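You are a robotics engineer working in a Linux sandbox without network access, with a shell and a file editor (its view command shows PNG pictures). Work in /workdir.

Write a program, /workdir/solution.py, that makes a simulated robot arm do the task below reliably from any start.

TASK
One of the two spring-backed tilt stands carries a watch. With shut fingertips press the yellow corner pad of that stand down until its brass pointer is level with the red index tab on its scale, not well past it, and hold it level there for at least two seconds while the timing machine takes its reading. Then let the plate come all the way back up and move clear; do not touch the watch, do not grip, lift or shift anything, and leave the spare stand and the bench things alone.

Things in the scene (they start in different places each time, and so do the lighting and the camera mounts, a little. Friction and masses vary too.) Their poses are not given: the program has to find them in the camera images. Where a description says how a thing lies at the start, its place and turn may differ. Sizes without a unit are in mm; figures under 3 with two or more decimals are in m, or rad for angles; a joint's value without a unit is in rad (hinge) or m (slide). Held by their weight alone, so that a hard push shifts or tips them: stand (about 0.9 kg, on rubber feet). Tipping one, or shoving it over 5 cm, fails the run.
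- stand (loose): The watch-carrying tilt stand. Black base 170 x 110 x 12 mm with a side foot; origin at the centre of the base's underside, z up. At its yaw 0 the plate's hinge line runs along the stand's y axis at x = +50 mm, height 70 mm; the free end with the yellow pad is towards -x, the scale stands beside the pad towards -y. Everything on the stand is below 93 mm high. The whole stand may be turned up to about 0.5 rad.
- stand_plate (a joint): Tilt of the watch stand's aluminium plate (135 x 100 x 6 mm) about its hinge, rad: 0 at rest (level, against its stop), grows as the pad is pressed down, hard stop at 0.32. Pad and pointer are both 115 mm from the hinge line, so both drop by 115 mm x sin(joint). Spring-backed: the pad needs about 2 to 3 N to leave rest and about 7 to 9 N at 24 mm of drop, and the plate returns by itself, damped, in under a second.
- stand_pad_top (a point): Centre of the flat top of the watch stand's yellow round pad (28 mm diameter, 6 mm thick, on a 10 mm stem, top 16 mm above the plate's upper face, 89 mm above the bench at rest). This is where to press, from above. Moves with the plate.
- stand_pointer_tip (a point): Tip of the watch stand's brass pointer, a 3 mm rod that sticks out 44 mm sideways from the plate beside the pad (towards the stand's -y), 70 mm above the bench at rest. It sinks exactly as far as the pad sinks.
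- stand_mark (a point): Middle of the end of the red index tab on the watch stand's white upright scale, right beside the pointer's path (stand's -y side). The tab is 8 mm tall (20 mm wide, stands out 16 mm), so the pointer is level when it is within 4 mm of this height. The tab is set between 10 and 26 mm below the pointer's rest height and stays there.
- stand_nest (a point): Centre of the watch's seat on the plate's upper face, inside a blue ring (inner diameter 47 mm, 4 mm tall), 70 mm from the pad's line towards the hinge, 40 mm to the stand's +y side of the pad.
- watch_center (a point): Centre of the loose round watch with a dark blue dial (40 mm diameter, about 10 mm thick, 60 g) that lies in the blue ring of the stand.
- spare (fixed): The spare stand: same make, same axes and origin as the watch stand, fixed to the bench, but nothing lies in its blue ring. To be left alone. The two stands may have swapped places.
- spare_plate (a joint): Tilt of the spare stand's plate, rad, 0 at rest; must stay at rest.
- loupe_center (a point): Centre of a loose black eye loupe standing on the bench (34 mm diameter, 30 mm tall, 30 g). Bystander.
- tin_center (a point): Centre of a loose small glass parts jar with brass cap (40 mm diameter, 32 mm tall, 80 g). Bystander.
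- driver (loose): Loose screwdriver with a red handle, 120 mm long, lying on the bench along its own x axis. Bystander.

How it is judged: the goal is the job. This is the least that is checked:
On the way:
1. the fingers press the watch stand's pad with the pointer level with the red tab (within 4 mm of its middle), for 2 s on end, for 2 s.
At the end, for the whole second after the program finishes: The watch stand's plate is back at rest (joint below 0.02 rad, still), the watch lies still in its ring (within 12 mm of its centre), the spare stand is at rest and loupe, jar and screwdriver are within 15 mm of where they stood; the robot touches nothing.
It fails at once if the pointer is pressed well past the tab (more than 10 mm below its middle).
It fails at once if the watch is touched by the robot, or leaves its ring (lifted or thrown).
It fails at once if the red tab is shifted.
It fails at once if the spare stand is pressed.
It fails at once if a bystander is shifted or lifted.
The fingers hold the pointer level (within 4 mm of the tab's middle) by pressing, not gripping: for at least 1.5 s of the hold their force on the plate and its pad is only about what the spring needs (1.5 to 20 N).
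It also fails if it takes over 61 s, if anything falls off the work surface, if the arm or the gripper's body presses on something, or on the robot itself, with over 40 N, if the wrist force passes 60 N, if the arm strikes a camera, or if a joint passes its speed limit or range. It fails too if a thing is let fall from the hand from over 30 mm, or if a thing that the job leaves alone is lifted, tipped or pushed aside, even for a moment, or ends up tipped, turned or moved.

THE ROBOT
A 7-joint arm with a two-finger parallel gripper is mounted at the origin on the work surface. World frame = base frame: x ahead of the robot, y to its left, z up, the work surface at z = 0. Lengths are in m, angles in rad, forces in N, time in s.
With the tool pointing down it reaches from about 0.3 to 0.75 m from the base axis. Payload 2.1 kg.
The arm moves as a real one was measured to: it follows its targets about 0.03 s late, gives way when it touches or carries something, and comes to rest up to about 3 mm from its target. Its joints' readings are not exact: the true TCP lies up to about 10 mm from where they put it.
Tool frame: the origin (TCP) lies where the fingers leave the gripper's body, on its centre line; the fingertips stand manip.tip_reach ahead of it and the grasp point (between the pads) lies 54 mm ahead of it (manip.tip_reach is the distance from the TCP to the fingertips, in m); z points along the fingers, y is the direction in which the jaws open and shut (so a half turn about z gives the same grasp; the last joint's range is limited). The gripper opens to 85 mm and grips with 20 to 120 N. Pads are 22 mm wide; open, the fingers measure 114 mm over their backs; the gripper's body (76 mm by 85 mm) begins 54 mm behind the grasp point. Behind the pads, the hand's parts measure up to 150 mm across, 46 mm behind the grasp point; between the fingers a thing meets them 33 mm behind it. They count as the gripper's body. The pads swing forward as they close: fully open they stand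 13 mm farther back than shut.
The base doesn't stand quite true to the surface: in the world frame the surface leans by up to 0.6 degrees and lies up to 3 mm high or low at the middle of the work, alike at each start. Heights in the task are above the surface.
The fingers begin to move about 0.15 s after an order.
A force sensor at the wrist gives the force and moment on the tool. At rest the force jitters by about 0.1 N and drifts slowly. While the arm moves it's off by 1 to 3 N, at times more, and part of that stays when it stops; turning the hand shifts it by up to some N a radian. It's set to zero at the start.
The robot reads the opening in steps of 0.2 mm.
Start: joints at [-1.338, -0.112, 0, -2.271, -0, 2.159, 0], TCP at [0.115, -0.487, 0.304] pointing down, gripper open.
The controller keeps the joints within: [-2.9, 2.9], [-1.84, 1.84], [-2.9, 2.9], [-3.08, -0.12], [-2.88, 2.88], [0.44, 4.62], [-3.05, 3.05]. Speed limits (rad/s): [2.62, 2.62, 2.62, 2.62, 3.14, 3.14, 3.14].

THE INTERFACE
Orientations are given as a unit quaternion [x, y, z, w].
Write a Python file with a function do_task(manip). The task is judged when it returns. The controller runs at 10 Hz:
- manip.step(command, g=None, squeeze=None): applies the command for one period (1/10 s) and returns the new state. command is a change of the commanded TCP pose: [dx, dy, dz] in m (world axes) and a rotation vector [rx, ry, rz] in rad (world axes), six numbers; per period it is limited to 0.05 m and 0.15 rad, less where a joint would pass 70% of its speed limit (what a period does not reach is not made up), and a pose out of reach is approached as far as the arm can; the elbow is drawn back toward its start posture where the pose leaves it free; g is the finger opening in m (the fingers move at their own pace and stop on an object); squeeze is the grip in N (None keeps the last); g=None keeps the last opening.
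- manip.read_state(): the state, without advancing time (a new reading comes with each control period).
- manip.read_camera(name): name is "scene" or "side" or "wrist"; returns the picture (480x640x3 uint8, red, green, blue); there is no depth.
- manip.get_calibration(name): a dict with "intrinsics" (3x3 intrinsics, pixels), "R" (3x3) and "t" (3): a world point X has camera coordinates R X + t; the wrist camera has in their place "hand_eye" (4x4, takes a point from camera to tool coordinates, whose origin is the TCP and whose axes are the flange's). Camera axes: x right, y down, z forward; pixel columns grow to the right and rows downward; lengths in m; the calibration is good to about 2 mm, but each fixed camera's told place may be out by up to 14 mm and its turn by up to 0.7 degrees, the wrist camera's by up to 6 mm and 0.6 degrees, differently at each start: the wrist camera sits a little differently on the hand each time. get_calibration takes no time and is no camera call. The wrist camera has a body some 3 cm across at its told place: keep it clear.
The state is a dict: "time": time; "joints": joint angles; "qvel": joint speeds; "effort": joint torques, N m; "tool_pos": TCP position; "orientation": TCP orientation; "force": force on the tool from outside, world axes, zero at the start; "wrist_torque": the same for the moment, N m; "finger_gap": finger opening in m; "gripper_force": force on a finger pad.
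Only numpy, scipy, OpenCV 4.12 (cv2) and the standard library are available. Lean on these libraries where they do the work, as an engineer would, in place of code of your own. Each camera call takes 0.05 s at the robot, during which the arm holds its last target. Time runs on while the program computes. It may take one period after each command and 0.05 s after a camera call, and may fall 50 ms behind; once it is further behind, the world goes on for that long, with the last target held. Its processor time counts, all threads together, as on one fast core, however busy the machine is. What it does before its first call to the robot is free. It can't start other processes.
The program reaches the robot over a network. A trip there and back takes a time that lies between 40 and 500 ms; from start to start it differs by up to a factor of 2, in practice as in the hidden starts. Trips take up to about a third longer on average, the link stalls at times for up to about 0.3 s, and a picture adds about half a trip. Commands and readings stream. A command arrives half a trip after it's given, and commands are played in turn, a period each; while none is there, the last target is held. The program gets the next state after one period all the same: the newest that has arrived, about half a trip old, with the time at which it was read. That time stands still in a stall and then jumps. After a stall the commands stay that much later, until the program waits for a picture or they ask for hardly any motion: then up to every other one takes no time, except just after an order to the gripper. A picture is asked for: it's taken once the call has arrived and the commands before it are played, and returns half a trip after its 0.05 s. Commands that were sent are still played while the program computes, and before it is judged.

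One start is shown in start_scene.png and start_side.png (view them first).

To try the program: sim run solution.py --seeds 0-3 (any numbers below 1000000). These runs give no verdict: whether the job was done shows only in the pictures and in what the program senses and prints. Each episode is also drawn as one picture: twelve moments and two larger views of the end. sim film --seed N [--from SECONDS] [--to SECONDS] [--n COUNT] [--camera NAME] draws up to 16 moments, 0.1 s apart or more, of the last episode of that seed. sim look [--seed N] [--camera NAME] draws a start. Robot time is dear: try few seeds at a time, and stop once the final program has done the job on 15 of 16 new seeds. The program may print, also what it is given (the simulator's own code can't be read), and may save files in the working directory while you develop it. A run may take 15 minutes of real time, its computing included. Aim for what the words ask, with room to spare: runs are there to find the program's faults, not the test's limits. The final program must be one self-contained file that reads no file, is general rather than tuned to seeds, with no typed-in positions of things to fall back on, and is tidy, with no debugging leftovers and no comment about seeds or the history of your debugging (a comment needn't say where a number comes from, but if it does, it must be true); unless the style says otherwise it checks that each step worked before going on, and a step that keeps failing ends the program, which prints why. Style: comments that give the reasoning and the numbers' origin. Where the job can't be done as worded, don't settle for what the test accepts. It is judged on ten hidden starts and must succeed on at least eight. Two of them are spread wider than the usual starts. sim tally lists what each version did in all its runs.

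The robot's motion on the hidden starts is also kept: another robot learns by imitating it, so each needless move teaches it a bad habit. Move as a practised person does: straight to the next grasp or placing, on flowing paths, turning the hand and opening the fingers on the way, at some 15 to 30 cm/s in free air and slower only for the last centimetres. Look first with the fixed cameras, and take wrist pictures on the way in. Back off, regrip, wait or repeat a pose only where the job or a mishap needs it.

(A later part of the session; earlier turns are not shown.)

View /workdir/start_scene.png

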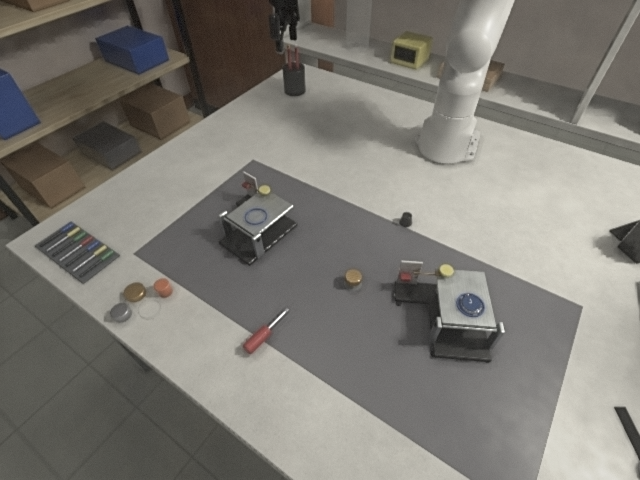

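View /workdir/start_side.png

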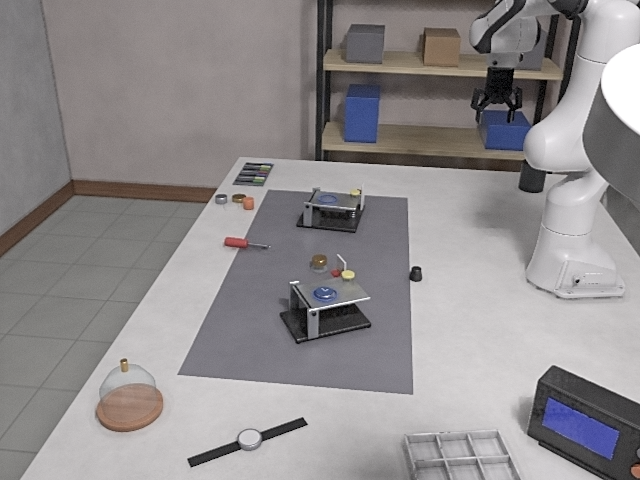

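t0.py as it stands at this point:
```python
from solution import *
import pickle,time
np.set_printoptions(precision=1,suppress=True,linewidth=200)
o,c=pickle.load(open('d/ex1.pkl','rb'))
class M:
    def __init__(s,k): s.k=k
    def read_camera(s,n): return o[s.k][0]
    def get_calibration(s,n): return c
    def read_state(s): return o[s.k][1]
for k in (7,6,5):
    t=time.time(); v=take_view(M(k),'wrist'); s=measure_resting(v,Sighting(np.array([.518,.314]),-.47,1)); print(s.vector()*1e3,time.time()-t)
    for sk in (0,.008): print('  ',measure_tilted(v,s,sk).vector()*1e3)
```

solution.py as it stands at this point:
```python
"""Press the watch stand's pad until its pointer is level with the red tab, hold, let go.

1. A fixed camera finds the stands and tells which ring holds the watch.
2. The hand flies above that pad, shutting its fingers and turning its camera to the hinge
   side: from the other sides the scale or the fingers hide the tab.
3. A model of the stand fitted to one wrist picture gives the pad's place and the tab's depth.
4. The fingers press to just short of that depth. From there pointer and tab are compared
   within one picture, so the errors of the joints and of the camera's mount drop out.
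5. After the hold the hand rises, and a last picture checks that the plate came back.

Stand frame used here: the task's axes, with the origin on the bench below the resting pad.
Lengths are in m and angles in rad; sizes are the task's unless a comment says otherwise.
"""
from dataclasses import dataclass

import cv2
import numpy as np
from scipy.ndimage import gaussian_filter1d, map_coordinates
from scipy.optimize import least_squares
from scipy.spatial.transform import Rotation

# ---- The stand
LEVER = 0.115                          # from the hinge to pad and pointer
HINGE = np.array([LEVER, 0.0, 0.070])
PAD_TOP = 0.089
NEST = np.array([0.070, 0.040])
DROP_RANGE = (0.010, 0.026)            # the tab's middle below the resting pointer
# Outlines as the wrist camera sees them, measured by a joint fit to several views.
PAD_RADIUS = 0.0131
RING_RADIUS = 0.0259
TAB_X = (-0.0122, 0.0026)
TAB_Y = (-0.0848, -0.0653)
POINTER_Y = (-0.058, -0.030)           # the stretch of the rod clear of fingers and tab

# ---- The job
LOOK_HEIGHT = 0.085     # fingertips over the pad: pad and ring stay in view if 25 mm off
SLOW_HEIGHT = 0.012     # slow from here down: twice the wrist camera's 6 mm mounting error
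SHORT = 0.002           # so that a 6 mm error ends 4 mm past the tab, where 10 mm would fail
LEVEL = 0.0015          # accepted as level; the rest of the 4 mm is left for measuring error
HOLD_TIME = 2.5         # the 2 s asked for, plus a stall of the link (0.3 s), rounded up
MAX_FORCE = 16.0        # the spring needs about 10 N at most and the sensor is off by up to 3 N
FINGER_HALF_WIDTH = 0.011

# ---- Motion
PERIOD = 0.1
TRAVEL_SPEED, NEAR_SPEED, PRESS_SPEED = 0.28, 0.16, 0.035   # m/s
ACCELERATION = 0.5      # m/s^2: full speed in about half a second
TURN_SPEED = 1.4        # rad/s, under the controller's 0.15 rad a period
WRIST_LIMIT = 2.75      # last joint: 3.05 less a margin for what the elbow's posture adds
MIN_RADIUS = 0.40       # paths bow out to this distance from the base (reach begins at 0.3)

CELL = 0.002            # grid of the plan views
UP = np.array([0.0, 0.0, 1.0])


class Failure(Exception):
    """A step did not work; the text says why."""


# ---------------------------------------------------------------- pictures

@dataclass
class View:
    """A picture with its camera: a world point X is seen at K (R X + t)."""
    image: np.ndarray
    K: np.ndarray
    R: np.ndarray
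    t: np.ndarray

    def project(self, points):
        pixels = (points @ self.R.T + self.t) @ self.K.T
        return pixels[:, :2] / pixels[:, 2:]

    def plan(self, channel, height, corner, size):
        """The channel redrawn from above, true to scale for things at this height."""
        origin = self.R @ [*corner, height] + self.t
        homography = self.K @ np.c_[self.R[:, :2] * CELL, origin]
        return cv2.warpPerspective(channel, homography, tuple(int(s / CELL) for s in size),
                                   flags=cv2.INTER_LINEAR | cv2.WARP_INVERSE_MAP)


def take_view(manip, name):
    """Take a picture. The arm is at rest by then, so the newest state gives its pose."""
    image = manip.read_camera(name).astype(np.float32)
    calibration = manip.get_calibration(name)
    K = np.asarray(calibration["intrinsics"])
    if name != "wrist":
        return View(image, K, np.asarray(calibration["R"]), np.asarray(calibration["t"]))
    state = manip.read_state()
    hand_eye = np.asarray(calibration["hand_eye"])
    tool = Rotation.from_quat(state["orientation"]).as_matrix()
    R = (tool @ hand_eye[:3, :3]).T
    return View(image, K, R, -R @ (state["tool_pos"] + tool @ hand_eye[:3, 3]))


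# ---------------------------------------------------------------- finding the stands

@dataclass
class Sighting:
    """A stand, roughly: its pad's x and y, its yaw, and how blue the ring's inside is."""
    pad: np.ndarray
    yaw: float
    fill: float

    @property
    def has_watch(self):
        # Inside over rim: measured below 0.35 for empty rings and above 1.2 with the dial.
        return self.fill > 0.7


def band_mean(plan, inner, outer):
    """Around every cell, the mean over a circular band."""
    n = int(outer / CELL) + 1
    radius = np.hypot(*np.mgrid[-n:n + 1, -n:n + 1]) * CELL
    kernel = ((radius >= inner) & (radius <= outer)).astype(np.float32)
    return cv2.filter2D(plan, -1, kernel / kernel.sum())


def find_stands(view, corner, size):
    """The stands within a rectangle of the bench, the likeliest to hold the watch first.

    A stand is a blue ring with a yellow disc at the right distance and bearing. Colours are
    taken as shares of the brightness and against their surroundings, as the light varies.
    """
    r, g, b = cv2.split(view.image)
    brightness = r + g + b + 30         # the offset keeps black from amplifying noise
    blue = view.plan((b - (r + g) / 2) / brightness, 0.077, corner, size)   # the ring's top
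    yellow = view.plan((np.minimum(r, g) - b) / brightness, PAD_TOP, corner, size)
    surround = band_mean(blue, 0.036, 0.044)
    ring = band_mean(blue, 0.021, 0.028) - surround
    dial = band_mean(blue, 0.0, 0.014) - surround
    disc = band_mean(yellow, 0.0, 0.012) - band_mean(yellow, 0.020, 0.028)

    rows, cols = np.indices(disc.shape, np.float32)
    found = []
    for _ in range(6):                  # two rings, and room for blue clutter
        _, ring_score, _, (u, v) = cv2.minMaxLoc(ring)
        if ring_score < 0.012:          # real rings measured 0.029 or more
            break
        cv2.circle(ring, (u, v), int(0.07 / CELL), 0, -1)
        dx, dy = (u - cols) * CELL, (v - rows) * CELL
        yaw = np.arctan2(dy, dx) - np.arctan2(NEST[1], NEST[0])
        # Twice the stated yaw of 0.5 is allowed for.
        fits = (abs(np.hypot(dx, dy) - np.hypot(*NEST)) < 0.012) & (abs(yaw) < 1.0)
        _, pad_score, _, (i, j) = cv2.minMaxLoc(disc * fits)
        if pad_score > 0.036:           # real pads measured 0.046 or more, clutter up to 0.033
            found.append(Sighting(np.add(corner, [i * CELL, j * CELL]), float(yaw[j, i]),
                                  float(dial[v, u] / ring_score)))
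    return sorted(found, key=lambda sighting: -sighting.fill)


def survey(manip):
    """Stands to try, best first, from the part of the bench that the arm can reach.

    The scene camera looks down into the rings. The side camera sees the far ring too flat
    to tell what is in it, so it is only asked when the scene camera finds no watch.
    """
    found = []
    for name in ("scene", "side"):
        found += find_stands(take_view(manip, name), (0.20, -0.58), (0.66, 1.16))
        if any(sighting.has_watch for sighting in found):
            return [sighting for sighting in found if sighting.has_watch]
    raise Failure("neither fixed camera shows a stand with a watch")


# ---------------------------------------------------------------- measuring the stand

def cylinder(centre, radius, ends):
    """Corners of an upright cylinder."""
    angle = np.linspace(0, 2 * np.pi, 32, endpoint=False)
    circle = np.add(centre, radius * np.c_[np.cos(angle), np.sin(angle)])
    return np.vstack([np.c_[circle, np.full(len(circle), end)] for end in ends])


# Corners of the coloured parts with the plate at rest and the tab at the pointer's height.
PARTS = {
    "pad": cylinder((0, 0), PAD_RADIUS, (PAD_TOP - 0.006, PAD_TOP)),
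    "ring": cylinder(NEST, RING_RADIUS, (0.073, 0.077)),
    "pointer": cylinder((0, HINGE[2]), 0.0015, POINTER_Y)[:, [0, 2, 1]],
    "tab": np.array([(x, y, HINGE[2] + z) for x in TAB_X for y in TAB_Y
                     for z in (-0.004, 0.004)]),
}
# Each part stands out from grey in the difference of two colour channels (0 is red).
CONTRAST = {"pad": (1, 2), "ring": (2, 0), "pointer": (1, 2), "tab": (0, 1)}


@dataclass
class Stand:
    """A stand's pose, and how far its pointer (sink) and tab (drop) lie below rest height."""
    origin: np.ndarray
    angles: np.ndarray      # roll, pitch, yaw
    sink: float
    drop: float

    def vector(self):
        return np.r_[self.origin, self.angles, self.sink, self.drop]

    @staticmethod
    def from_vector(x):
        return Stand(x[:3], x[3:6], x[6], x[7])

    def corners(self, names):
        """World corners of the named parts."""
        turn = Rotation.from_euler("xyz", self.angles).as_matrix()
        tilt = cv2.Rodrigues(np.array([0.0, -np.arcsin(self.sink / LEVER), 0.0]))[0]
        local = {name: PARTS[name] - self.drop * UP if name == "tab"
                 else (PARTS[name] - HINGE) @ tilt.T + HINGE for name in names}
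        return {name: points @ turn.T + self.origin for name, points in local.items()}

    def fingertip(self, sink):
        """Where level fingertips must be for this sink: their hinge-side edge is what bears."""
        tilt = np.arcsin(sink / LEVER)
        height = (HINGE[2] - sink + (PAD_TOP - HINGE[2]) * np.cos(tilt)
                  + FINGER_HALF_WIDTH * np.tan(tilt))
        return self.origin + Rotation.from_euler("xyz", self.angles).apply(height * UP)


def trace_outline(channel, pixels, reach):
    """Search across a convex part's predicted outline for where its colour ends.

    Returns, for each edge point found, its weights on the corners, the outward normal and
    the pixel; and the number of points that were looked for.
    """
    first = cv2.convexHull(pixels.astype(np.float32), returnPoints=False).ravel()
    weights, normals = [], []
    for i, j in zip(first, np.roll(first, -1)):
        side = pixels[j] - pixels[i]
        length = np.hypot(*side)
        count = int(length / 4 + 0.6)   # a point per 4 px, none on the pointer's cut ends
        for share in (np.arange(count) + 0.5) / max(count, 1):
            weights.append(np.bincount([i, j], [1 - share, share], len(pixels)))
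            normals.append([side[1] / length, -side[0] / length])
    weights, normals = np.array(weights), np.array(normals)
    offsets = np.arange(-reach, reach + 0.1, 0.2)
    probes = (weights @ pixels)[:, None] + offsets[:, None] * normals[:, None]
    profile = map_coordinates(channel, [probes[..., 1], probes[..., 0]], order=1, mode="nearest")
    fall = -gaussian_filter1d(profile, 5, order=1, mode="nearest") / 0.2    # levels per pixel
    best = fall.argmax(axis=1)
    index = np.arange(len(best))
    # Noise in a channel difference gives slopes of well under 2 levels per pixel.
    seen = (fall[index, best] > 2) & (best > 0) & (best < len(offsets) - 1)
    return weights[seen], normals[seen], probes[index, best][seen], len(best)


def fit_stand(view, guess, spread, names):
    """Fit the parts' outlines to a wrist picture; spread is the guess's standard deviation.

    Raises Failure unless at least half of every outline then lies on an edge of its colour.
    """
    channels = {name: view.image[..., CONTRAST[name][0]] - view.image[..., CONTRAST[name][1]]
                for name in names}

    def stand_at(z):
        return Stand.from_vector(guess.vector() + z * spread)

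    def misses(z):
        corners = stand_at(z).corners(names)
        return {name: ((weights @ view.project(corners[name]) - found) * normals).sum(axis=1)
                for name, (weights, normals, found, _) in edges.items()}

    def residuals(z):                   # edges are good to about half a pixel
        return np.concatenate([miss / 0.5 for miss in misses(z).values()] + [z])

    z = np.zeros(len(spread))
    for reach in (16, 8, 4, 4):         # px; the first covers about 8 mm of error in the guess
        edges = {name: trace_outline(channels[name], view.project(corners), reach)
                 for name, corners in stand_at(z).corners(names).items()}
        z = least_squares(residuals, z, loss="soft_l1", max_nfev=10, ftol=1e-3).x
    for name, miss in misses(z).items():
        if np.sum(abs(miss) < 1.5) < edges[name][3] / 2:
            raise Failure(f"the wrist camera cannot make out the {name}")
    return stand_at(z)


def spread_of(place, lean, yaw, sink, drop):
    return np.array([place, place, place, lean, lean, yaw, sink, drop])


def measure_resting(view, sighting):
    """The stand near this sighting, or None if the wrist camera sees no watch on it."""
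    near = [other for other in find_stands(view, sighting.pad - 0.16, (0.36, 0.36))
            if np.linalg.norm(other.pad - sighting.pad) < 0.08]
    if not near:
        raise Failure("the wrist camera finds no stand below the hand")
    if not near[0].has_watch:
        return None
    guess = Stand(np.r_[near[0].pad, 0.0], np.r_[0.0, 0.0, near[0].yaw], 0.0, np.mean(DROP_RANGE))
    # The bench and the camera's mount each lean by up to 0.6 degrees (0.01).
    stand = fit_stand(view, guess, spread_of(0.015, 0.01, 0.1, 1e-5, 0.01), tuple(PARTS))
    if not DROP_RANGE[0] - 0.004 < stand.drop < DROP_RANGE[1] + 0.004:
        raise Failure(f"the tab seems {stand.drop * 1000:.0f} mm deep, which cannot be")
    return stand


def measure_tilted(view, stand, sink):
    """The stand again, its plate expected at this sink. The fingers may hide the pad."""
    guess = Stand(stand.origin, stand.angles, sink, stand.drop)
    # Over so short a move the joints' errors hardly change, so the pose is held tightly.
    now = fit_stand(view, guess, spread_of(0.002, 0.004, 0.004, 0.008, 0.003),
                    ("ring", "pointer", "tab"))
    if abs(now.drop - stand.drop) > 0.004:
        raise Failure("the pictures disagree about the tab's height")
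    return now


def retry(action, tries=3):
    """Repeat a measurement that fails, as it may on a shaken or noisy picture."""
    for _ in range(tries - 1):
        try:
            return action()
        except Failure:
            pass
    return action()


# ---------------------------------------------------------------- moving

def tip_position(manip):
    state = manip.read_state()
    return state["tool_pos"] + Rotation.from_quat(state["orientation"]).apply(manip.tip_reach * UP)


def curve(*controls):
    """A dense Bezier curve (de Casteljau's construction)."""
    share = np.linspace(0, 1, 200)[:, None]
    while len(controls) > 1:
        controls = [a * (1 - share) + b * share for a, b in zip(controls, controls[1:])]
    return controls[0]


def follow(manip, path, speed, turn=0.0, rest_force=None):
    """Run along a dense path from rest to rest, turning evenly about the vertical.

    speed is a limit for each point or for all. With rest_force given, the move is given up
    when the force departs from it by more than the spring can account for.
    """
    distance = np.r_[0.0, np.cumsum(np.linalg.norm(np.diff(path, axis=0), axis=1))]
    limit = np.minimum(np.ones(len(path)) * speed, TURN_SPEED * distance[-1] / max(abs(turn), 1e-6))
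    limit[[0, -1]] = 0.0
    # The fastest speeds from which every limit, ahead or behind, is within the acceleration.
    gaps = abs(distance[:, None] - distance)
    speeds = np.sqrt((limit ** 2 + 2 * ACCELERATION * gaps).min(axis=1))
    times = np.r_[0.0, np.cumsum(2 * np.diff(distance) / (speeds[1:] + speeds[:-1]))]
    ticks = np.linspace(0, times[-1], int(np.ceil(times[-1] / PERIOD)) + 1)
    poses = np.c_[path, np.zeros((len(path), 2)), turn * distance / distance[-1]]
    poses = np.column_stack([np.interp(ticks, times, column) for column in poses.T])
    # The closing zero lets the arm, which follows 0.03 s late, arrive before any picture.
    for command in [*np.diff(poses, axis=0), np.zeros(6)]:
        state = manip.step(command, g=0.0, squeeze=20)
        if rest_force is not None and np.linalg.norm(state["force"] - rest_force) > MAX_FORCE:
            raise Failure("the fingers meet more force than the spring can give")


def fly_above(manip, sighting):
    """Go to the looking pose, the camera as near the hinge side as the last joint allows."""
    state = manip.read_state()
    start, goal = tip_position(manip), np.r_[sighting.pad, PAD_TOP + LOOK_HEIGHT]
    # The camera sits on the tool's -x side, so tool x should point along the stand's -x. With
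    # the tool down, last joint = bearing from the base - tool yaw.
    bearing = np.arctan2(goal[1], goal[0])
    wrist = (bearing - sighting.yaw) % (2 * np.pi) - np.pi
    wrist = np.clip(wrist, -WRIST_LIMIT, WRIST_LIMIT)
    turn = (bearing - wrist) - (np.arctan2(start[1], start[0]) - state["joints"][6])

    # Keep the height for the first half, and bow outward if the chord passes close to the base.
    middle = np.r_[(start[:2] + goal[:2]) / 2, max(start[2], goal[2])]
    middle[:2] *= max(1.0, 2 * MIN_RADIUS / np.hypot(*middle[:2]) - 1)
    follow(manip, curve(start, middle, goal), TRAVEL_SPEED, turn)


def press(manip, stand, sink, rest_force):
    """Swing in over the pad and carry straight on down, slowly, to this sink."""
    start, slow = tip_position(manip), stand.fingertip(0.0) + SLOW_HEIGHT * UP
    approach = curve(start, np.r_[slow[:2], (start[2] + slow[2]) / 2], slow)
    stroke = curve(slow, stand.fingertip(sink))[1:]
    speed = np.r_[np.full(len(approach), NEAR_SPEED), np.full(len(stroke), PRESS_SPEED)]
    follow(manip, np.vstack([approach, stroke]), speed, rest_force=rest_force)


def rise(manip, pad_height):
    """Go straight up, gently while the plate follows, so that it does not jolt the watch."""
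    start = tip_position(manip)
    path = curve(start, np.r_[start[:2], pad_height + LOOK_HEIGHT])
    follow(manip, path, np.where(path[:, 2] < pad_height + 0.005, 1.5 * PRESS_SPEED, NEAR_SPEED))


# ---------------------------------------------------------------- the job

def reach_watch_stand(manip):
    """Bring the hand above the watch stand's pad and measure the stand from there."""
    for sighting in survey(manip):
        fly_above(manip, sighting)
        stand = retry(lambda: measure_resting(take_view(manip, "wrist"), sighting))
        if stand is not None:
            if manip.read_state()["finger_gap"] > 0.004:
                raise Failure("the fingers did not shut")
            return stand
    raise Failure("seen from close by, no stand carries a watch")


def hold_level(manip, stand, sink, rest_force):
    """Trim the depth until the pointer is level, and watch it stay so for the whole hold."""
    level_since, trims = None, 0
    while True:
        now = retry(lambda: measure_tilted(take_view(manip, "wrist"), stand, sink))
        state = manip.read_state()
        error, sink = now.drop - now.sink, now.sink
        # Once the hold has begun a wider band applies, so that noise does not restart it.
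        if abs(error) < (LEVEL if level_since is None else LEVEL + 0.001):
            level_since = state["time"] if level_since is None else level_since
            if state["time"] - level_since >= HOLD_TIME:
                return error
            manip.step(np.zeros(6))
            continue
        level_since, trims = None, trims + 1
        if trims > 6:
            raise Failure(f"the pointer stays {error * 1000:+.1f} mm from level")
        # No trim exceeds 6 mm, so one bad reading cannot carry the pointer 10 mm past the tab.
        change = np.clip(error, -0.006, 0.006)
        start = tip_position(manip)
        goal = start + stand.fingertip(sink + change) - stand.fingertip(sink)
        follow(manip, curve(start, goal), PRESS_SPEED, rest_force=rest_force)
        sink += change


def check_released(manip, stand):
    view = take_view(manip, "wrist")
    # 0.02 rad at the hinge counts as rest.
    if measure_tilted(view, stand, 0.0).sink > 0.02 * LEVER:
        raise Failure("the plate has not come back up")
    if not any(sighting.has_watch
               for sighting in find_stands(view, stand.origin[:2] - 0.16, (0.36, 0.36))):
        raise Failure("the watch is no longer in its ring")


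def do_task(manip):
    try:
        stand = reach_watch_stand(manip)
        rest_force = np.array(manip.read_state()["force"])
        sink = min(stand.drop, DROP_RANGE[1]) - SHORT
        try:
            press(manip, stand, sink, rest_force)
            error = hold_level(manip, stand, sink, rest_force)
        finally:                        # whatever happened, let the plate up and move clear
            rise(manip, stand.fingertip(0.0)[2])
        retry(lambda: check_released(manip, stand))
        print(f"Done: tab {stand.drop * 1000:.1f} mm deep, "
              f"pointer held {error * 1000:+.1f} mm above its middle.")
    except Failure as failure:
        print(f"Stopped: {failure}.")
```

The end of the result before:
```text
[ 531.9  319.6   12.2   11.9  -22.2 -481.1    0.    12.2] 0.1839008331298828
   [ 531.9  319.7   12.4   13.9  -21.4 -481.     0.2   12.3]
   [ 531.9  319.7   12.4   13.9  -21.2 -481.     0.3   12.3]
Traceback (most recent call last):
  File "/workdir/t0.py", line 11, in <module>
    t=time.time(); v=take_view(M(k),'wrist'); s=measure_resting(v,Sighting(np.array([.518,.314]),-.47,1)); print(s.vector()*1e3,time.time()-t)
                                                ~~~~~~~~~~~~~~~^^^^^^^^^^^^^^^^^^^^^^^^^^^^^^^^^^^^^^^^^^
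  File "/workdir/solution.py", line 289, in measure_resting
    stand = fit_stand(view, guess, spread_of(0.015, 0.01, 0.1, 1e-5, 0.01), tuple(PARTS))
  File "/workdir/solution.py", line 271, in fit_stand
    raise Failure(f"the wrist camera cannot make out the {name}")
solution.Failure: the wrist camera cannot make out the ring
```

```bash
cd /workdir; python - <<'E'
s=open('solution.py').read()
a=s.index("    best = fall.argmax(axis=1)"); b=s.index("def fit_stand")
s=s[:a]+'''    # Take the outermost marked edge, not the strongest: inside the ring lies the dial, as blue.
    # Noise in a channel difference gives slopes of well under 2 levels per pixel.
    marked = fall > np.maximum(2.0, 0.4 * fall.max(axis=1, keepdims=True))
    peaks = marked[:, 1:-1] & (fall[:, 1:-1] >= fall[:, :-2]) & (fall[:, 1:-1] > fall[:, 2:])
    outermost = (peaks * np.arange(1, len(offsets) - 1)).max(axis=1)
    seen = np.flatnonzero(outermost)
    return weights[seen], normals[seen], probes[seen, outermost[seen]], len(weights)


'''+s[b:]
open('solution.py','w').write(s)
E
python t0.py
```

```text
[ 531.9  319.6   12.2   11.9  -22.  -481.     0.    12.2] 0.1757509708404541
   [ 531.9  319.7   12.4   13.9  -21.1 -480.8    0.2   12.2]
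   [ 531.8  319.7   12.4   13.8  -21.1 -480.7    0.2   12.3]
[ 530.8  318.8   11.3   10.    -0.8 -477.3    0.    12.6] 0.23772239685058594
   [ 530.7  318.7   11.6    8.9    0.2 -477.     0.2   12.8]
   [ 530.7  318.6   11.7    7.8    0.2 -477.2    0.5   13.1]
Traceback (most recent call last):
  File "/workdir/t0.py", line 11, in <module>
    t=time.time(); v=take_view(M(k),'wrist'); s=measure_resting(v,Sighting(np.array([.518,.314]),-.47,1)); print(s.vector()*1e3,time.time()-t)
                                                ~~~~~~~~~~~~~~~^^^^^^^^^^^^^^^^^^^^^^^^^^^^^^^^^^^^^^^^^^
  File "/workdir/solution.py", line 291, in measure_resting
    stand = fit_stand(view, guess, spread_of(0.015, 0.01, 0.1, 1e-5, 0.01), tuple(PARTS))
  File "/workdir/solution.py", line 273, in fit_stand
    raise Failure(f"the wrist camera cannot make out the {name}")
solution.Failure: the wrist camera cannot make out the pad
```

```bash
cd /workdir; cat solution.py devtail.py > dev.py; sim run dev.py --seeds 0-1
```

```text
seed 0: ran (13.11 s)
  peaks (forces smoothed over 0.04 s; joint_speed as a share of its limit): {'wrist_N': 5.57, 'joint_speed': 0.23}
  printed:
    t=4.5 o=[531.5 318.2  10.5] a=[  11.  -18. -481.] sink=0.0 drop=12.3 err=12.3 tip-model=[-8.6 -5.1 74.2] F=[ 0.5 -1.9 -0.2] q7=-2.05 cpu=0.09
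    t=6.3 o=[531.4 317.8  10.2] a=[   5.  -16. -481.] sink=5.2 drop=11.6 err=6.4 tip-model=[-1.3  0.2 -2.4] F=[-1.4 -2.   2.8] q7=-2.06 cpu=0.11
    t=7.0 o=[531.4 317.6  10.3] a=[   2.  -17. -480.] sink=10.1 drop=11.8 err=1.7 tip-model=[-1.7  0.5 -3. ] F=[-2.5 -1.4  4.2] q7=-2.07 cpu=0.10
    t=7.6 o=[531.3 317.6  10.5] a=[   0.  -17. -480.] sink=11.2 drop=12.2 err=1.0 tip-model=[-1.8  0.5 -2.9] F=[-2.3 -1.6  4.3] q7=-2.07 cpu=0.10
    t=8.0 o=[531.3 317.6  10.6] a=[  -0.  -17. -480.] sink=11.5 drop=12.4 err=0.9 tip-model=[-1.8  0.5 -2.9] F=[-2.1 -1.7  4.4] q7=-2.08 cpu=0.11
    t=8.4 o=[531.3 317.6  10.4] a=[   0.  -17. -480.] sink=11.3 drop=12.1 err=0.8 tip-model=[-1.8  0.5 -3. ] F=[-2.3 -1.8  4.5] q7=-2.08 cpu=0.09
    t=8.8 o=[531.3 317.6  10.5] a=[   0.  -18. -480.] sink=11.6 drop=12.3 err=0.7 tip-model=[-1.8  0.5 -3. ] F=[-2.2 -1.6  4.4] q7=-2.08 cpu=0.10
    t=9.3 o=[531.2 317.5  10.7] a=[  -2.  -17. -480.] sink=11.9 drop=12.8 err=0.8 tip-model=[-1.8  0.5 -3.1] F=[-2.1 -1.6  4.7] q7=-2.08 cpu=0.10
    t=9.7 o=[531.3 317.6  10.6] a=[  -0.  -17. -480.] sink=11.9 drop=12.5 err=0.6 tip-model=[-1.8  0.5 -3.1] F=[-2.2 -1.6  4.6] q7=-2.08 cpu=0.10
    t=10.1 o=[531.3 317.7  10.4] a=[   0.  -17. -480.] sink=11.8 drop=12.2 err=0.4 tip-model=[-1.8  0.5 -3.1] F=[-2.6 -1.7  4.8] q7=-2.08 cpu=0.07
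    t=11.7 o=[531.  319.6  12.9] a=[  13.  -18. -482.] sink=1.8 drop=14.5 err=12.7 tip-model=[ 1.1 -1.1 82.4] F=[ 0.4 -1.8 -0.2] q7=-2.11 cpu=0.12
    Done: tab 12.3 mm deep, pointer held +0.4 mm above its middle.
    log 470660
seed 1: ran (12.59 s, 0.05 s of it while the program computed)
  peaks (forces smoothed over 0.04 s; joint_speed as a share of its limit): {'wrist_N': 8.42, 'joint_speed': 0.48}
  printed:
    t=2.8 o=[ 426.  -275.3    6. ] a=[ -5. -37. 450.] sink=0.0 drop=22.3 err=22.3 tip-model=[22.9  6.2 79.1] F=[-1.2  0.3 -0. ] q7=2.13 cpu=0.08
    t=5.0 o=[ 426.4 -275.8    4.6] a=[ -9. -33. 454.] sink=13.8 drop=21.5 err=7.7 tip-model=[-1.5 -0.6 -2.3] F=[-4.   0.8  6. ] q7=2.13 cpu=0.11
    t=5.9 o=[ 426.4 -275.9    4.8] a=[-10. -32. 454.] sink=19.1 drop=21.9 err=2.7 tip-model=[-1.7 -0.6 -2.9] F=[-4.3  1.2  7. ] q7=2.13 cpu=0.11
    t=6.6 o=[ 426.4 -275.8    4.6] a=[ -8. -31. 454.] sink=21.0 drop=21.6 err=0.6 tip-model=[-1.7 -0.6 -3. ] F=[-4.7  1.4  7.3] q7=2.13 cpu=0.07
    t=7.1 o=[ 426.4 -275.8    4.8] a=[ -7. -31. 454.] sink=21.1 drop=21.6 err=0.5 tip-model=[-1.7 -0.6 -3. ] F=[-4.5  1.5  7.6] q7=2.13 cpu=0.11
    t=7.6 o=[ 426.3 -275.8    4.9] a=[ -7. -30. 455.] sink=21.3 drop=21.7 err=0.5 tip-model=[-1.8 -0.5 -3.1] F=[-4.6  1.6  7.4] q7=2.13 cpu=0.11
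    t=8.2 o=[ 426.2 -275.8    5. ] a=[ -6. -29. 455.] sink=21.3 drop=21.7 err=0.4 tip-model=[-1.8 -0.5 -3.1] F=[-4.6  1.4  7.6] q7=2.12 cpu=0.08
    t=8.7 o=[ 426.4 -275.8    5. ] a=[ -8. -31. 454.] sink=21.4 drop=21.9 err=0.5 tip-model=[-1.7 -0.6 -3. ] F=[-4.6  1.4  7.6] q7=2.12 cpu=0.09
    t=9.2 o=[ 426.3 -275.8    5. ] a=[ -6. -29. 455.] sink=21.4 drop=21.8 err=0.3 tip-model=[-1.8 -0.6 -3.1] F=[-4.6  1.4  7.5] q7=2.12 cpu=0.09
    t=11.1 o=[ 426.7 -274.4    8.1] a=[ -3. -37. 452.] sink=2.0 drop=24.6 err=22.7 tip-model=[ 0.6 -1.4 81.9] F=[-0.5  0.3  0. ] q7=2.10 cpu=0.11
    Done: tab 22.3 mm deep, pointer held +0.3 mm above its middle.
    log 718367
seed 0 drawn, picture: /workdir/pics/film_15_0.png
seed 1 drawn, picture: /workdir/pics/film_15_1.png
2 run
```

View /workdir/pics/film_15_1.png

```bash
cd /workdir; cat > ov.py <<'E'
from solution import *
import pickle,sys
def draw(rec,z=2):
    im,K,R,t,g,x,sp,names=rec; v=View(im,K,R,t); out=cv2.resize(im[...,::-1],None,fx=z,fy=z,interpolation=cv2.INTER_CUBIC)
    for X in Stand.from_vector(g if x is None else x).corners(tuple(PARTS)).values():
        cv2.polylines(out,[((cv2.convexHull(v.project(X).astype(np.float32))+.5)*z*8-4).round().astype(int)],1,(0,0,255) if x is None else (0,255,0),1,16,3)
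    return out[:760,100:1060]
if __name__=='__main__':
    rows=[]
    for tag in sys.argv[1:]:
        L=pickle.load(open(f'd/run{tag}.pkl','rb')); rows.append(np.hstack([draw(L['views'][i]) for i in (0,-2)]))
    cv2.imwrite('pics/p.png',np.vstack(rows))
E
python ov.py 470660 718367; python -c "
import pickle,numpy as np
np.set_printoptions(precision=1,suppress=True,linewidth=200)
L=pickle.load(open('d/run718367.pkl','rb'))
for s,c in zip(L['states'],L['cmds']): print(round(s['time'],2),c[:3]*1e3,round(c[5],2),s['tool_pos']*1e3,s['force'],round(s['finger_gap']*1e3))"
```

View /workdir/pics/p.png

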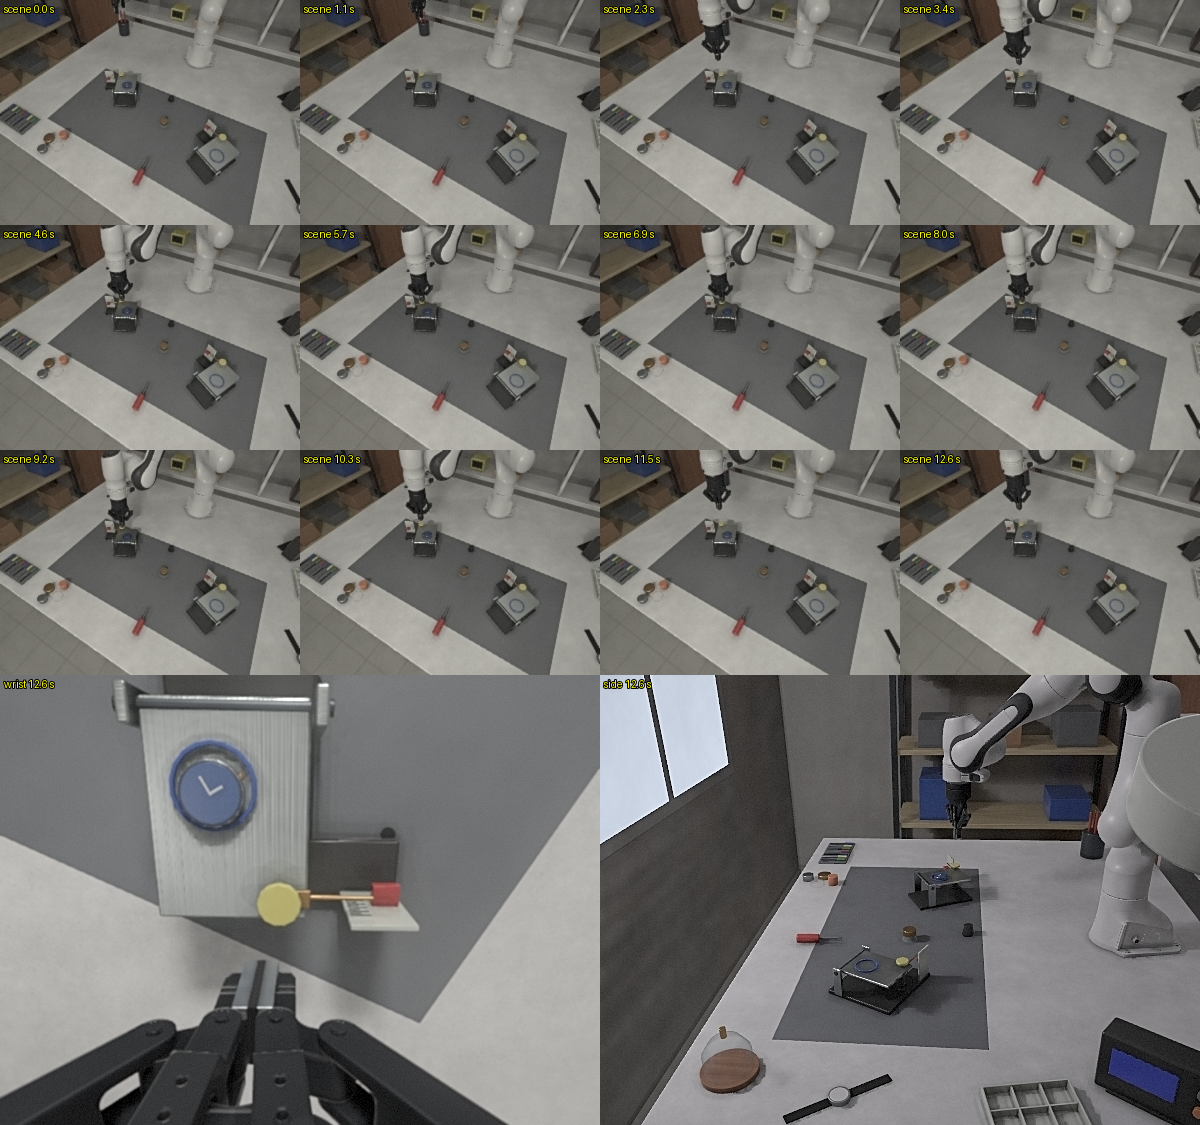

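```text
0.39 [ 2.1  1.4 -0. ] -0.01 [ 115.2 -485.9  303.2] [-0.  -0.  -0.1] 85
0.49 [ 6.2  4.  -0. ] -0.02 [ 115.2 -485.9  303.2] [-0.  -0.2 -0.1] 85
0.59 [10.4  6.8 -0.1] -0.04 [ 115.3 -485.9  303.2] [-0.3 -0.  -0. ] 85
0.69 [14.5  9.5 -0.4] -0.06 [ 117.  -485.4  303.1] [-0.9 -0.3 -0.4] 85
0.79 [18.6 12.2 -0.8] -0.07 [ 124.1 -481.8  302.6] [-1.1 -0.3 -0.1] 73
0.89 [22.5 14.7 -1.5] -0.09 [ 136.4 -473.8  302.5] [-0.7 -0.6 -0.1] 59
0.99 [23.3 15.2 -2.1] -0.09 [ 152.2 -463.3  302.7] [-0.6 -0.5  0.4] 44
1.09 [23.2 15.2 -2.6] -0.09 [ 171.7 -450.5  301.9] [-2.2  0.2  0.3] 28
1.19 [23.2 15.1 -3.2] -0.09 [ 195.1 -435.3  300.1] [-1.1 -0.1 -0.6] 12
1.29 [23.1 15.1 -3.7] -0.09 [ 219.4 -419.2  297.8] [-0.3  0.1  1.6] 0
1.39 [23.1 15.  -4.3] -0.09 [ 242.3 -403.9  295.1] [ 0.6  0.7 -0. ] 0
1.49 [23.  15.  -4.8] -0.09 [ 264.6 -388.8  292.2] [-0.8  0.3  0.4] 0
1.59 [22.9 14.9 -5.3] -0.09 [ 287.4 -373.   289.1] [-1.6  1.9 -0.8] 0
1.69 [22.8 14.9 -5.8] -0.09 [ 310.2 -357.3  284.3] [-1.  -0.1 -0. ] 0
1.79 [21.9 14.3 -6.1] -0.09 [ 332.9 -342.3  278.6] [-2.3  1.3  0.6] 0
1.89 [18.1 11.8 -5.4] -0.07 [ 356.  -327.4  273.3] [-1.2 -0.1  1.4] 0
1.99 [14.   9.1 -4.4] -0.06 [ 378.7 -312.4  267.7] [-1.   0.4  0.1] 0
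2.09 [10.   6.5 -3.3] -0.04 [ 400.2 -298.1  261.4] [ 0.5  0.9 -0.6] 0
2.19 [ 5.9  3.9 -2. ] -0.02 [ 417.9 -286.6  255.7] [ 1.1  2.2 -0.9] 0
2.29 [ 2.   1.3 -0.7] -0.01 [ 430.6 -278.9  251.5] [0.6 1.1 0.5] 0
2.39 [0. 0. 0.] 0.0 [ 439.7 -273.2  248.7] [0.2 1.1 0.3] 0
2.92 [-1.3 -0.3 -1.9] 0.0 [ 445.9 -270.1  246.7] [-1.   0.6 -0.1] 0
3.02 [-3.6 -1.  -5.7] 0.0 [ 445.9 -270.1  246.7] [-1.1  0.5 -0.2] 0
3.12 [-5.5 -1.5 -9.8] 0.0 [ 445.8 -270.2  246.6] [-0.7  0.6  0. ] 0
3.22 [ -5.9  -1.6 -13.6] 0.0 [ 444.5 -270.7  245.4] [-0.   0.6  0.8] 0
3.32 [ -4.3  -1.2 -14.5] 0.0 [ 440.5 -271.6  239.5] [-0.8  0.5  0.8] 0
3.42 [ -1.9  -0.5 -12.1] 0.0 [ 434.3 -273.2  228.2] [0.1 0.6 1.4] 0
3.52 [-0.5 -0.1 -7.7] 0.0 [ 428.  -275.1  213.4] [-2.6  0.3  0.2] 0
3.62 [ 0.   0.  -3.8] 0.0 [ 423.9 -276.1  198.3] [-0.9 -0.1 -1.4] 0
3.72 [ 0.1  0.  -3.3] 0.0 [ 422.7 -276.4  186.2] [-1.   0.4 -1. ] 0
3.82 [ 0.1  0.  -3.3] 0.0 [ 422.9 -276.6  179.4] [-0.5  0.6 -1.2] 0
3.92 [ 0.1  0.  -3.3] 0.0 [ 423.2 -276.6  177. ] [-1.2  0.6 -0.1] 0
4.02 [ 0.1  0.  -3.3] 0.0 [ 423.2 -276.4  175.1] [-1.2  0.5  0.2] 0
4.12 [ 0.1  0.  -3.3] 0.0 [ 423.1 -276.3  171.4] [-0.5  0.4  0.3] 0
4.22 [ 0.1  0.  -3.3] 0.0 [ 423.2 -276.4  167.4] [-0.9 -0.2 -0.2] 0
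4.32 [ 0.1  0.  -3.3] 0.0 [ 423.2 -276.6  164.7] [-2.1  0.5  2.8] 0
4.42 [ 0.1  0.  -3.3] 0.0 [ 423.  -276.6  162.9] [-2.6  0.4  4.1] 0
4.52 [ 0.   0.  -2.1] 0.0 [ 422.8 -276.7  159.9] [-2.8  0.5  5.2] 0
4.62 [0. 0. 0.] 0.0 [ 422.6 -276.9  156.5] [-3.7  0.4  6.1] 0
5.14 [ 0.1  0.  -1.4] 0.0 [ 422.5 -277.   151.2] [-3.8  0.6  6. ] 0
5.24 [ 0.1  0.  -2.7] 0.0 [ 422.5 -277.   151.2] [-4.2  0.8  6. ] 0
5.34 [ 0.1  0.  -1.4] 0.0 [ 422.5 -277.   151.2] [-3.7  0.9  6. ] 0
5.44 [0. 0. 0.] 0.0 [ 422.5 -276.9  150.6] [-3.9  0.7  7.2] 0
5.97 [ 0.   0.  -1.3] 0.0 [ 422.6 -276.9  146. ] [-4.8  1.3  7.1] 0
6.07 [ 0.   0.  -1.3] 0.0 [ 422.6 -276.9  146. ] [-4.7  1.2  6.9] 0
6.17 [0. 0. 0.] 0.0 [ 422.6 -277.   146. ] [-4.5  1.2  7. ] 0
6.69 [0. 0. 0.] 0.0 [ 422.7 -276.8  144. ] [-4.7  1.5  7.6] 0
7.21 [0. 0. 0.] 0.0 [ 422.7 -276.8  143.9] [-4.6  1.2  7.5] 0
7.73 [0. 0. 0.] 0.0 [ 422.7 -276.8  143.9] [-4.7  1.5  7.5] 0
8.25 [0. 0. 0.] 0.0 [ 422.8 -276.8  143.9] [-4.6  1.2  7.5] 0
8.78 [0. 0. 0.] 0.0 [ 422.8 -276.8  143.8] [-4.7  1.3  7.3] 0
9.3 [0.  0.  2.3] 0.0 [ 422.8 -276.8  143.8] [-4.6  1.4  7.7] 0
9.4 [-0.  0.  5.] 0.0 [ 422.8 -276.8  143.8] [-4.6  1.3  7.5] 0
9.5 [0. 0. 5.] 0.0 [ 422.8 -276.8  143.8] [-4.5  1.5  7.4] 0
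9.6 [0. 0. 5.] 0.0 [ 422.8 -276.9  144.7] [-5.3  2.2  6. ] 0
9.7 [0. 0. 5.] 0.0 [ 422.8 -276.8  148.7] [-4.2  1.5  4. ] 0
9.8 [0. 0. 5.] 0.0 [ 422.8 -276.6  154.3] [-3.8  0.6  3.3] 0
9.9 [0.  0.  6.2] 0.0 [ 423.5 -276.6  159.3] [-2.6  0.8  1.3] 0
10.0 [ 0.   0.  10.6] 0.0 [ 424.2 -276.6  163.6] [-0.8  0.7 -0.1] 0
10.1 [ 0.   0.  14.6] 0.0 [ 424.7 -277.   168.2] [-0.1  0.2 -0.4] 0
10.2 [ 0.   0.  15.2] 0.0 [ 424.6 -277.2  174.6] [-0.4  0.4 -0.2] 0
10.3 [ 0.   0.  14.9] 0.0 [ 424.8 -277.4  185.5] [ 0.5 -0.5 -1. ] 0
10.4 [-0.   0.  11.2] 0.0 [ 425.  -277.4  201.5] [-0.3  0.1 -0.5] 0
10.5 [0.  0.  6.7] 0.0 [ 424.8 -277.2  218.4] [0.  0.3 0.1] 0
10.6 [0.  0.  2.3] 0.0 [ 424.5 -277.   232.8] [0.4 0.3 0.2] 0
10.7 [0. 0. 0.] 0.0 [ 424.4 -277.   243.2] [-0.9 -0.   1.1] 0
```

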